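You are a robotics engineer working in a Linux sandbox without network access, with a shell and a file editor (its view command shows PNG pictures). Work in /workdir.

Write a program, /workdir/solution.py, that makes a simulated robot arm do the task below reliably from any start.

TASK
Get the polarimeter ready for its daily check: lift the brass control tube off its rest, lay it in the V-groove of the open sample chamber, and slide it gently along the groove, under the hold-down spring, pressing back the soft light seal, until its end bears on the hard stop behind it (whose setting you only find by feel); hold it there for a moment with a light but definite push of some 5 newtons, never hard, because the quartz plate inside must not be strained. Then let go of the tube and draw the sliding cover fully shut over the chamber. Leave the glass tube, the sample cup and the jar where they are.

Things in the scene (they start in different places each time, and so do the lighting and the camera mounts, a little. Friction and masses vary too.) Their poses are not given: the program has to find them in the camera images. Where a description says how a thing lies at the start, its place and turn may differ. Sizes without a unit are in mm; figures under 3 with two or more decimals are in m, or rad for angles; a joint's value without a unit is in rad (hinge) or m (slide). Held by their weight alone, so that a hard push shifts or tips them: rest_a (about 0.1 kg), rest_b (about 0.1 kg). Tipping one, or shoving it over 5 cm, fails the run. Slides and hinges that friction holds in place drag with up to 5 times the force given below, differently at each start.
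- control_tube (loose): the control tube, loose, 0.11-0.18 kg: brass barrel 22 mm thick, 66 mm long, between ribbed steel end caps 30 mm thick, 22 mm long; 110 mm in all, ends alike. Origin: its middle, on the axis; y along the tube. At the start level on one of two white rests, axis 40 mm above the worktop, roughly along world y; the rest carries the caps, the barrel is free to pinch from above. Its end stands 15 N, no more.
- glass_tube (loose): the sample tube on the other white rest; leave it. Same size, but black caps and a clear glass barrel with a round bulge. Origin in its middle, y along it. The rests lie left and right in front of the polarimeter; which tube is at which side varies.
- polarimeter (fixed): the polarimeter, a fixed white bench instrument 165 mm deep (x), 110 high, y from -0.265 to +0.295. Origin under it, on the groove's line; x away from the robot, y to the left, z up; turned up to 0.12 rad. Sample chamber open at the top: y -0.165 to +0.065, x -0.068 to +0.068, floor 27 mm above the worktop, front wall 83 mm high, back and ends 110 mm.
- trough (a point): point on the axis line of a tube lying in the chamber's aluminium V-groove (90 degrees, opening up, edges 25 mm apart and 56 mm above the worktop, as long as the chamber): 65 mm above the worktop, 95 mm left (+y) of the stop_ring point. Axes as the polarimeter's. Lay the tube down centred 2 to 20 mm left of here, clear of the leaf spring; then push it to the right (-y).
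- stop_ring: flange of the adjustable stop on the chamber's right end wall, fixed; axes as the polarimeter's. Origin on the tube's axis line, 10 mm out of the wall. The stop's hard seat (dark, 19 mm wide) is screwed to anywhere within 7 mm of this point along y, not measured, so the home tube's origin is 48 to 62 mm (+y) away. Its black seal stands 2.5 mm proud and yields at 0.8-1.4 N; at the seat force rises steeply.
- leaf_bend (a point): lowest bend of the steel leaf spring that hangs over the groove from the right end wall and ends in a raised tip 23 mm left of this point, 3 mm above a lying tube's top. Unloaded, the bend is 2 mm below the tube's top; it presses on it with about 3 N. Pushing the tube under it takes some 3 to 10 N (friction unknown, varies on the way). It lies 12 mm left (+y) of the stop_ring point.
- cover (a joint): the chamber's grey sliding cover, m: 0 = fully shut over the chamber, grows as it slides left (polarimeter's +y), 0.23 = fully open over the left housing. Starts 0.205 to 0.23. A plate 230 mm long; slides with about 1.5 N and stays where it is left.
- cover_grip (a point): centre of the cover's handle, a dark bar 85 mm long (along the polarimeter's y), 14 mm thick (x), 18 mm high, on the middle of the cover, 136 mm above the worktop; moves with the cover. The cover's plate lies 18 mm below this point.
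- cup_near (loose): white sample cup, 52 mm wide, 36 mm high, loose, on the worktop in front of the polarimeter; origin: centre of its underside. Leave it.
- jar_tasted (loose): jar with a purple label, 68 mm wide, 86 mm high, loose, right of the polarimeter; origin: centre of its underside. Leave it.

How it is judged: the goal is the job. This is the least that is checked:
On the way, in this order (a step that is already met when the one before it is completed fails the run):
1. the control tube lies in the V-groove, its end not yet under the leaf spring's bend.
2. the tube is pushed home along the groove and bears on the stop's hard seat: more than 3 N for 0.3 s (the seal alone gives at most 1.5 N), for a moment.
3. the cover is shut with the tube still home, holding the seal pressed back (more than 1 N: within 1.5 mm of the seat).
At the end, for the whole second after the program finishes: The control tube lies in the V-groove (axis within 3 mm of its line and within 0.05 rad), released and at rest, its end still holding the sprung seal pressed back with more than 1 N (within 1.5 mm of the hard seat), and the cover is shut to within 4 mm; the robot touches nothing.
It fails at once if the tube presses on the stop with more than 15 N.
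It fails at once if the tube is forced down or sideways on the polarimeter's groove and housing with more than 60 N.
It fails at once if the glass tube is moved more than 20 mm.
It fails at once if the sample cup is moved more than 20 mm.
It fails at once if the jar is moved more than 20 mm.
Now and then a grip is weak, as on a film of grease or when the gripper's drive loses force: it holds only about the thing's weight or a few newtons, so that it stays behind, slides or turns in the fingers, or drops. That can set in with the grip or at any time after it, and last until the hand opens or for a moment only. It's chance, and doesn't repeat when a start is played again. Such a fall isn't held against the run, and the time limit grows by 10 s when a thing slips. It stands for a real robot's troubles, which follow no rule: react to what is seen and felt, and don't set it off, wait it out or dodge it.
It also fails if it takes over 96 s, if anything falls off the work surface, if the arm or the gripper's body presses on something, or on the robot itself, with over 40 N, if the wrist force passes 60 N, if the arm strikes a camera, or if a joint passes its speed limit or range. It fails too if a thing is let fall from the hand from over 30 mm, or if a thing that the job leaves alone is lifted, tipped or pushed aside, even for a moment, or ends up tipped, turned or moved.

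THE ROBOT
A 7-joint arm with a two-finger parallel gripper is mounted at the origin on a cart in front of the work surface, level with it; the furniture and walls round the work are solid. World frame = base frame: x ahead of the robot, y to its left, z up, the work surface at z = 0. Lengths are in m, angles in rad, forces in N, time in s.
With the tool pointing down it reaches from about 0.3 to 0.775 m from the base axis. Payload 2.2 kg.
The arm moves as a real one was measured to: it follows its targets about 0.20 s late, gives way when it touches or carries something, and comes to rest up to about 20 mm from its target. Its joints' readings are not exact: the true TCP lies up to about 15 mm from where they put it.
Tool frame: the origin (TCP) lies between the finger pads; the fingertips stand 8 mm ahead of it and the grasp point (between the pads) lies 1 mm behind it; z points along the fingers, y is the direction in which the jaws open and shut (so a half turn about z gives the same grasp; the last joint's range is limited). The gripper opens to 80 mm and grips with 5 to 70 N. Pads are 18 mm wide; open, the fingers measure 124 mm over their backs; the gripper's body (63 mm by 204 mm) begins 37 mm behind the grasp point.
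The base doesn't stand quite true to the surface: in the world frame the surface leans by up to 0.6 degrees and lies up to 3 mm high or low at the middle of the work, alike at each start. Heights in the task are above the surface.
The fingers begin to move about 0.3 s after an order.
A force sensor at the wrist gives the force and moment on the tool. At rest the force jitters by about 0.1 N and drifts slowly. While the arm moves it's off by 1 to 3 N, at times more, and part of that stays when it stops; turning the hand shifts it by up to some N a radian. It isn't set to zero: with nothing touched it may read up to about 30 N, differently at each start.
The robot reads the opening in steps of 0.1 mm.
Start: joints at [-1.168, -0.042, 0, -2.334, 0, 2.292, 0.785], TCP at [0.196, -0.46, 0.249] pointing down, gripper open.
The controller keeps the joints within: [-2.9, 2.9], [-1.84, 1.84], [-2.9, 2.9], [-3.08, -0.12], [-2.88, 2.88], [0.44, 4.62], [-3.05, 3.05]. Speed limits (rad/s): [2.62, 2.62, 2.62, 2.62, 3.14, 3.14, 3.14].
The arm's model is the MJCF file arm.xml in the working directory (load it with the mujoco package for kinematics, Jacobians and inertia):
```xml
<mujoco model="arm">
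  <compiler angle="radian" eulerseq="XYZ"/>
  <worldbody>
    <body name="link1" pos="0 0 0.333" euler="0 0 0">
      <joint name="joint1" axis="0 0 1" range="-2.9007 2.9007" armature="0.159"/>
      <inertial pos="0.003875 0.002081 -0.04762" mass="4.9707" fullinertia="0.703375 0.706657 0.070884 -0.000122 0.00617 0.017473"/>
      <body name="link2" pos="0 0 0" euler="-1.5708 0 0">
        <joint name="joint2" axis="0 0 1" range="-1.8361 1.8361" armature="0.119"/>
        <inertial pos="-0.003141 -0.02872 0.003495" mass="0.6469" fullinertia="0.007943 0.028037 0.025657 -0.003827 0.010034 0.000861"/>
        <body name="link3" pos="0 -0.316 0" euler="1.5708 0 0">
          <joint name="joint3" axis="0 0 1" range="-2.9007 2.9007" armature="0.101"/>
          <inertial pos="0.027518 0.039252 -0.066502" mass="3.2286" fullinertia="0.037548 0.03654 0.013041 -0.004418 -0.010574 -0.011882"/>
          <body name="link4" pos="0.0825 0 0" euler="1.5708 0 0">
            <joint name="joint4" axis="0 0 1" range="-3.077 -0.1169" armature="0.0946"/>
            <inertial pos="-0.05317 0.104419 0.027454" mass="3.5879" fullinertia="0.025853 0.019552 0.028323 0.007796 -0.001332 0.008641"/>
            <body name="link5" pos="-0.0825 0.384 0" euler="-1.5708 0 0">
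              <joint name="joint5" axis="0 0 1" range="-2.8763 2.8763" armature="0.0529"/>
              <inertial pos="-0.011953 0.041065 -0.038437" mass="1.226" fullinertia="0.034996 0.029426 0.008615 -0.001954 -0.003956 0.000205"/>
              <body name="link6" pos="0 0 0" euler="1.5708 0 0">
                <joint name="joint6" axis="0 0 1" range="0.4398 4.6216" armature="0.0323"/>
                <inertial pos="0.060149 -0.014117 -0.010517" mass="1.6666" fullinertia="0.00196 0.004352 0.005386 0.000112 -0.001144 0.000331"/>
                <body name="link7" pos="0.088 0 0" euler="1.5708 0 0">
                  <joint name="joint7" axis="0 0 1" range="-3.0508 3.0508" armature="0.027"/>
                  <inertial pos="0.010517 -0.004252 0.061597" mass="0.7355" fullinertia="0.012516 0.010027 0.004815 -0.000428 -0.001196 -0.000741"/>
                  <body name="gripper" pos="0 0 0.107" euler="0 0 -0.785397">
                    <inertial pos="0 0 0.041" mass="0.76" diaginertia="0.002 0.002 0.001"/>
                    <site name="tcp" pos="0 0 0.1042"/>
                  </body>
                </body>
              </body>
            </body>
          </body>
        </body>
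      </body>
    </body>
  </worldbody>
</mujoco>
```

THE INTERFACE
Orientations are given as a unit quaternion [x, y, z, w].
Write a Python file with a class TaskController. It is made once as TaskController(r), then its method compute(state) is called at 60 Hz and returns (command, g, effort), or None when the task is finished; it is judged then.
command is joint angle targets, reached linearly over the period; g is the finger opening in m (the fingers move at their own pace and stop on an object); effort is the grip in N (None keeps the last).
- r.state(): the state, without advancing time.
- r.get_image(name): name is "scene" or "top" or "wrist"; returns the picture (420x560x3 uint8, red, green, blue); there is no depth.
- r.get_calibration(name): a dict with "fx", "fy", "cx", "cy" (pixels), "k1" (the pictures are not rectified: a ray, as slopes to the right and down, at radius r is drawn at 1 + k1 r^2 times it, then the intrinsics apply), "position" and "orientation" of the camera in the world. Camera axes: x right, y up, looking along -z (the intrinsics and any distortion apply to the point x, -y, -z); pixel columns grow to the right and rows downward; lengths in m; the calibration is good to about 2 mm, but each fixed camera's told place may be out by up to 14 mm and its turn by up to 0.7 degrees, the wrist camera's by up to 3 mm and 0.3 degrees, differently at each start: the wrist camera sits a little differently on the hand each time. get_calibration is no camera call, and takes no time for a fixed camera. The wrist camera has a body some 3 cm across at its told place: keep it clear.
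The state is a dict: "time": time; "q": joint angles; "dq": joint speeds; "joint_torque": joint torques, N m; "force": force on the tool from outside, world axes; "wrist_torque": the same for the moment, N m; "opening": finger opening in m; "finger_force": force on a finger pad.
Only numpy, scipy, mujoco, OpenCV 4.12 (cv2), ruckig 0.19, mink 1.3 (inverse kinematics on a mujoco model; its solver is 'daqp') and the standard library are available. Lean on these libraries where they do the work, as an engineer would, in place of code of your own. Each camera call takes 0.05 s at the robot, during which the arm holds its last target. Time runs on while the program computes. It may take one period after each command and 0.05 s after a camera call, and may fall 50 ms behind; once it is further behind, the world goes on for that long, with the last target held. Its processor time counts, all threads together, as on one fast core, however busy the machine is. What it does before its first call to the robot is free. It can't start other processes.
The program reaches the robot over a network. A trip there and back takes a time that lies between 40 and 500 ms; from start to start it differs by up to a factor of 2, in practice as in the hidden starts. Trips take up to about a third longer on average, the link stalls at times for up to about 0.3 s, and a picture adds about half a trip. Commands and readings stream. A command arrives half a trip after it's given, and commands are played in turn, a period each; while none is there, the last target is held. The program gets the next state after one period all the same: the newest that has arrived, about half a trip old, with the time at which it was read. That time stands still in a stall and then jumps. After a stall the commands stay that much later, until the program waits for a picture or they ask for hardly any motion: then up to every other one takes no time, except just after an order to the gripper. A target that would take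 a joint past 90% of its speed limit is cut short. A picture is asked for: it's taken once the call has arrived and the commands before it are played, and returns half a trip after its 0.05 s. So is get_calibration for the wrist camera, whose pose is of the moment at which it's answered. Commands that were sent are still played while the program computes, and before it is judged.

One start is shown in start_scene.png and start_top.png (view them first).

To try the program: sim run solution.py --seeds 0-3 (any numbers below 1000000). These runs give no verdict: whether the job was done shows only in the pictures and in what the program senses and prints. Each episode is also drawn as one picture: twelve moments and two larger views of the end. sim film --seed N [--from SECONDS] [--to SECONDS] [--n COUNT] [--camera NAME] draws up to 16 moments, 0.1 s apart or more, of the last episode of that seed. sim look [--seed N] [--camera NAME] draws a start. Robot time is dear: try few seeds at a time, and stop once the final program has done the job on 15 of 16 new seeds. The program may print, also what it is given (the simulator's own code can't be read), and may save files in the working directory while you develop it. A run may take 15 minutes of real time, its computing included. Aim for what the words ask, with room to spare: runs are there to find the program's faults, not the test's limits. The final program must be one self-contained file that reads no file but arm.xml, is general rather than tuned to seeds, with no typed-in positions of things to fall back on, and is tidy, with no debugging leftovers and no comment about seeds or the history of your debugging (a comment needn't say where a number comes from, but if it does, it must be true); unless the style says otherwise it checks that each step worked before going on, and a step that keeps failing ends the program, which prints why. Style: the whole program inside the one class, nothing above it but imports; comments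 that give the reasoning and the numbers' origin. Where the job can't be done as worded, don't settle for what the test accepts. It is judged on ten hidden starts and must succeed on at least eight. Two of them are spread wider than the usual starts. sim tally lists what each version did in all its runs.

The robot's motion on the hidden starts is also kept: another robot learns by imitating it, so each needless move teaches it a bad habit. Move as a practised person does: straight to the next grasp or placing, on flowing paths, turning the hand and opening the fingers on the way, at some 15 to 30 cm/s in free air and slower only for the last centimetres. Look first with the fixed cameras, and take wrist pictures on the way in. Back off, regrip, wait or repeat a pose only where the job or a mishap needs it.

View /workdir/start_scene.png

View /workdir/start_top.png

```bash
cd /workdir; ls -la; sim --help; sim run --help; sim look --help; sim film --help; nproc; python -V
```

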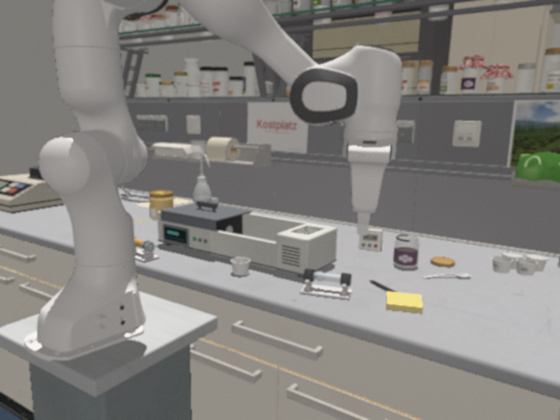

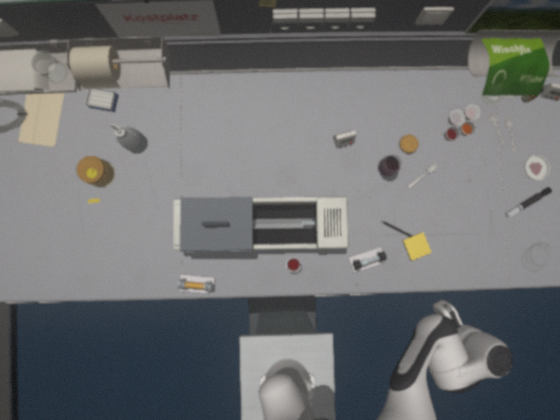

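```text
total 656
drwxr-xr-x  3 agent agent   4096 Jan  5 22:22 .
drwxr-xr-x 23 root  root    4096 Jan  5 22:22 ..
-rw-r--r--  1 agent agent   2539 Jan  1  1970 arm.xml
drwxr-xr-x  2 agent agent   4096 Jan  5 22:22 pics
-rw-r--r--  1 agent agent 316377 Jan  1  1970 start_scene.png
-rw-r--r--  1 agent agent 333944 Jan  1  1970 start_top.png
usage: sim [-h] {run,look,film,tally} ...

positional arguments:
  {run,look,film,tally}

options:
  -h, --help            show this help message and exit
usage: sim run [-h] [--seeds SEEDS] [--film] program

positional arguments:
  program

options:
  -h, --help     show this help message and exit
  --seeds SEEDS
  --film
usage: sim look [-h] [--seed SEED] [--camera CAMERA]

options:
  -h, --help       show this help message and exit
  --seed SEED
  --camera CAMERA
usage: sim film [-h] [--seed SEED] [--from START] [--to STOP] [--n N]
                [--camera CAMERA]

options:
  -h, --help       show this help message and exit
  --seed SEED
  --from START
  --to STOP
  --n N
  --camera CAMERA
4
Python 3.13.15
```

```bash
cd /workdir; cat arm.xml | head -5; ls pics; for s in 1 2 3; do sim look --seed $s --camera top; done; sim look --seed 1 --camera wrist; sim tally; ls pics; pip list 2>/dev/null
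```

```text
<mujoco model="arm">
  <compiler angle="radian" eulerseq="XYZ"/>
  <worldbody>
    <body name="link1" pos="0 0 0.333" euler="0 0 0">
      <joint name="joint1" axis="0 0 1" range="-2.9007 2.9007" armature="0.159"/>
picture: /workdir/pics/look_1.png
picture: /workdir/pics/look_2.png
picture: /workdir/pics/look_3.png
picture: /workdir/pics/look_4.png
no runs yet
look_1.png
look_2.png
look_3.png
look_4.png
```

View /workdir/pics/look_1.png

View /workdir/pics/look_2.png

View /workdir/pics/look_3.png

View /workdir/pics/look_4.png

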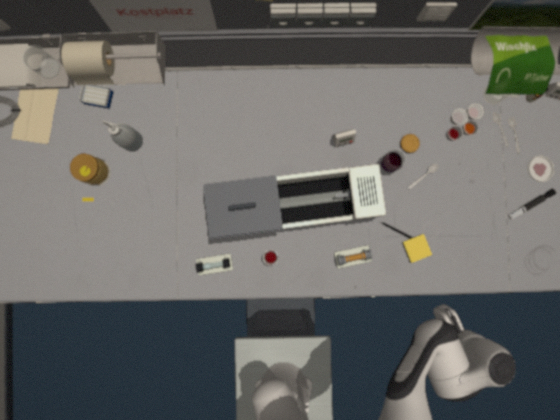

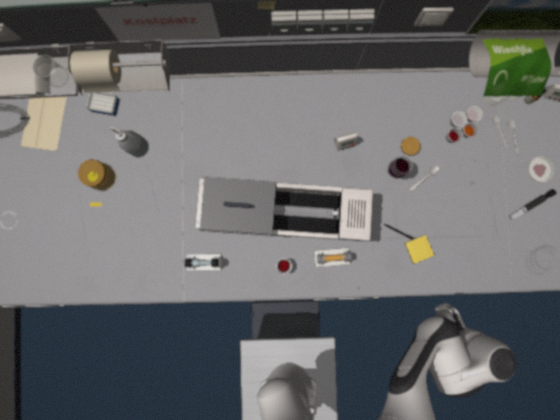

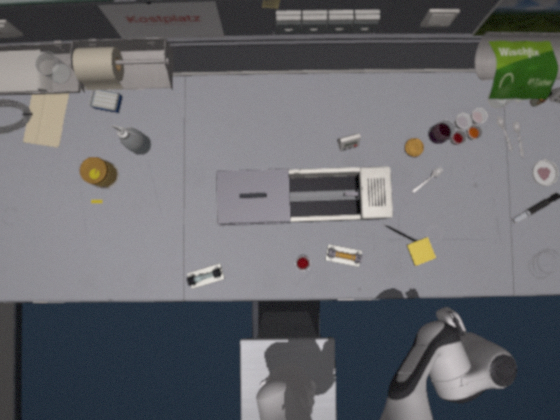

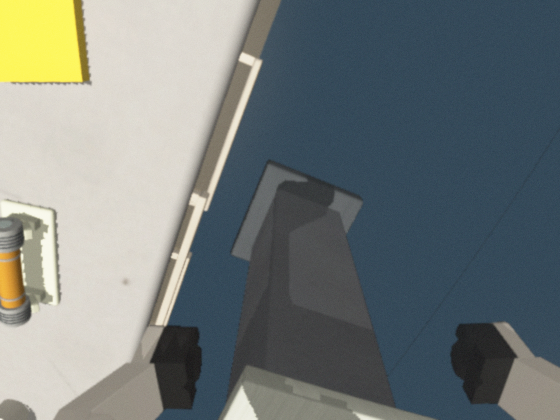

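```bash
cd /workdir; mkdir -p dev data; cat > dev/cap0.py <<'E'
import numpy as np, pickle, time, os
class TaskController:
    def __init__(s,r):
        s.r=r
    def compute(s,st):
        r=s.r; d={'st':st}
        for n in ('top','scene','wrist'):
            t=r.state()['time']
            d[n]=(r.get_image(n),r.get_calibration(n))
            print(n,d[n][1],t,r.state()['time'])
        print(st)
        k=len([f for f in os.listdir('/workdir/data') if f.startswith('s0_')])
        pickle.dump(d,open('/workdir/data/s0_%.5f.pkl'%d['top'][1]['position'][0],'wb'))
        return None
E
sim run dev/cap0.py --seeds 0-2; ls data
```

```text
seed 0: ran (1.91 s)
  peaks (forces smoothed over 0.04 s; joint_speed as a share of its limit): {'wrist_N': 0.07, 'joint_speed': 0.0}
  printed:
    top {'fx': 417.7277006594311, 'fy': 417.7277006594311, 'cx': 279.54127145467686, 'cy': 210.8833082020064, 'k1': -0.04786663673301971, 'position': array([0.48609648, 0.02603818, 1.41612265]), 'orientation': array([-0.0309792 ,  0.03026456,  0.70752378, -0.70536121])} 0.0 0.1333
    scene {'fx': 468.993170635394, 'fy': 468.993170635394, 'cx': 273.17743020423745, 'cy': 215.35787380681097, 'k1': 0.03980160798263184, 'position': array([-0.55687374, -0.79328718,  0.39207753]), 'orientation': array([ 0.56419797, -0.28268544, -0.37358872,  0.6798537 ])} 0.1333 0.3083
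    wrist {'fx': 379.1849854793218, 'fy': 379.1849854793218, 'cx': 280.7343457653856, 'cy': 203.03197540231568, 'k1': -0.08828744383677355, 'position': array([ 0.24376419, -0.52904195,  0.32875719]), 'orientation': array([ 0.03954598, -0.19297743,  0.96072214, -0.19547073])} 0.3083 0.5667
    {'time': 0.0, 'q': array([-1.16810201e+00, -3.62555831e-02,  1.03451055e-04, -2.33741655e+00,
           -5.68594317e-08,  2.29199618e+00,  7.85403339e-01]), 'dq': array([-1.61323215e-03, -1.17450788e-03, -1.76400732e-03, -6.76105631e-04,
            6.57844218e-04,  2.18603527e-03, -5.81769865e-05]), 'joint_torque': array([ -0.18877617, -27.91643117,  -0.14127699,  21.6367787 ,
             0.45558558,   2.59295561,   0.05185061]), 'force': array([  7.22525702,  14.17371127, -23.75925869]), 'wrist_torque': array([ 0.43120455, -0.00875853,  0.12364086]), 'finger_force': 0.0, 'opening': 0.08051799999999999}
seed 1: ran (1.94 s)
  peaks (forces smoothed over 0.04 s; joint_speed as a share of its limit): {'wrist_N': 0.07, 'joint_speed': 0.0}
  printed:
    top {'fx': 417.7277006594311, 'fy': 417.7277006594311, 'cx': 279.54127145467686, 'cy': 210.8833082020064, 'k1': -0.04786663673301971, 'position': array([0.47602346, 0.01839079, 1.40522872]), 'orientation': array([-0.02269566,  0.0216562 ,  0.71346226, -0.69999109])} 0.0 0.1417
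    scene {'fx': 468.993170635394, 'fy': 468.993170635394, 'cx': 273.17743020423745, 'cy': 215.35787380681097, 'k1': 0.03980160798263184, 'position': array([-0.53722132, -0.77255498,  0.38721077]), 'orientation': array([ 0.56023468, -0.29112739, -0.36145146,  0.68610115])} 0.1417 0.325
    wrist {'fx': 379.1849854793218, 'fy': 379.1849854793218, 'cx': 280.7343457653856, 'cy': 203.03197540231568, 'k1': -0.08828744383677355, 'position': array([ 0.24376333, -0.52904231,  0.32875805]), 'orientation': array([ 0.03954603, -0.19297753,  0.96072212, -0.19547071])} 0.325 0.6
    {'time': 0.0, 'q': array([-1.16809988e+00, -3.62536296e-02,  1.00478382e-04, -2.33741868e+00,
            5.45284850e-07,  2.29200182e+00,  7.85399126e-01]), 'dq': array([-0.00138822, -0.00060307,  0.00117165,  0.00065503,  0.00085099,
            0.00101807,  0.00038265]), 'joint_torque': array([ -0.18002005, -27.8512773 ,  -0.10995514,  21.71433711,
             0.51362384,   2.61797927,   0.05083048]), 'force': array([  2.18992692, -13.30775142,  -6.1211296 ]), 'wrist_torque': array([ 0.03104765, -0.0109593 ,  0.01571469]), 'finger_force': 0.0, 'opening': 0.08051799999999999}
seed 2: ran (1.8 s)
  peaks (forces smoothed over 0.04 s; joint_speed as a share of its limit): {'wrist_N': 0.07, 'joint_speed': 0.0}
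  printed:
    top {'fx': 417.7277006594311, 'fy': 417.7277006594311, 'cx': 279.54127145467686, 'cy': 210.8833082020064, 'k1': -0.04786663673301971, 'position': array([0.46915218, 0.00695925, 1.44298311]), 'orientation': array([-0.03393869,  0.02803686,  0.71729307, -0.69537958])} 0.0 0.1167
    scene {'fx': 468.993170635394, 'fy': 468.993170635394, 'cx': 273.17743020423745, 'cy': 215.35787380681097, 'k1': 0.03980160798263184, 'position': array([-0.56410497, -0.78714271,  0.39272123]), 'orientation': array([ 0.55803275, -0.29216275, -0.36120477,  0.68758381])} 0.1167 0.2583
    wrist {'fx': 379.1849854793218, 'fy': 379.1849854793218, 'cx': 280.7343457653856, 'cy': 203.03197540231568, 'k1': -0.08828744383677355, 'position': array([ 0.24376313, -0.52904189,  0.32875873]), 'orientation': array([ 0.03954601, -0.1929775 ,  0.96072211, -0.19547079])} 0.2583 0.4667
    {'time': 0.0, 'q': array([-1.16809701e+00, -3.62535566e-02,  1.01849326e-04, -2.33741675e+00,
           -1.77381968e-06,  2.29200353e+00,  7.85400546e-01]), 'dq': array([ 8.84659872e-04,  1.08560212e-05,  4.32441055e-04, -1.79787087e-03,
            6.61043916e-04,  2.32951226e-04, -9.29845133e-05]), 'joint_torque': array([-1.89951574e-01, -2.79110812e+01, -2.07332780e-01,  2.16360680e+01,
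            4.73435184e-01,  2.59737751e+00, -1.86236162e-02]), 'force': array([ -0.53764999,  -5.23918497, -20.33514105]), 'wrist_torque': array([ 0.1356309 , -0.29925309,  0.07198475]), 'finger_force': 0.0, 'opening': 0.08051799999999999}
3 run
s0_0.46915.pkl
s0_0.47602.pkl
s0_0.48610.pkl
```

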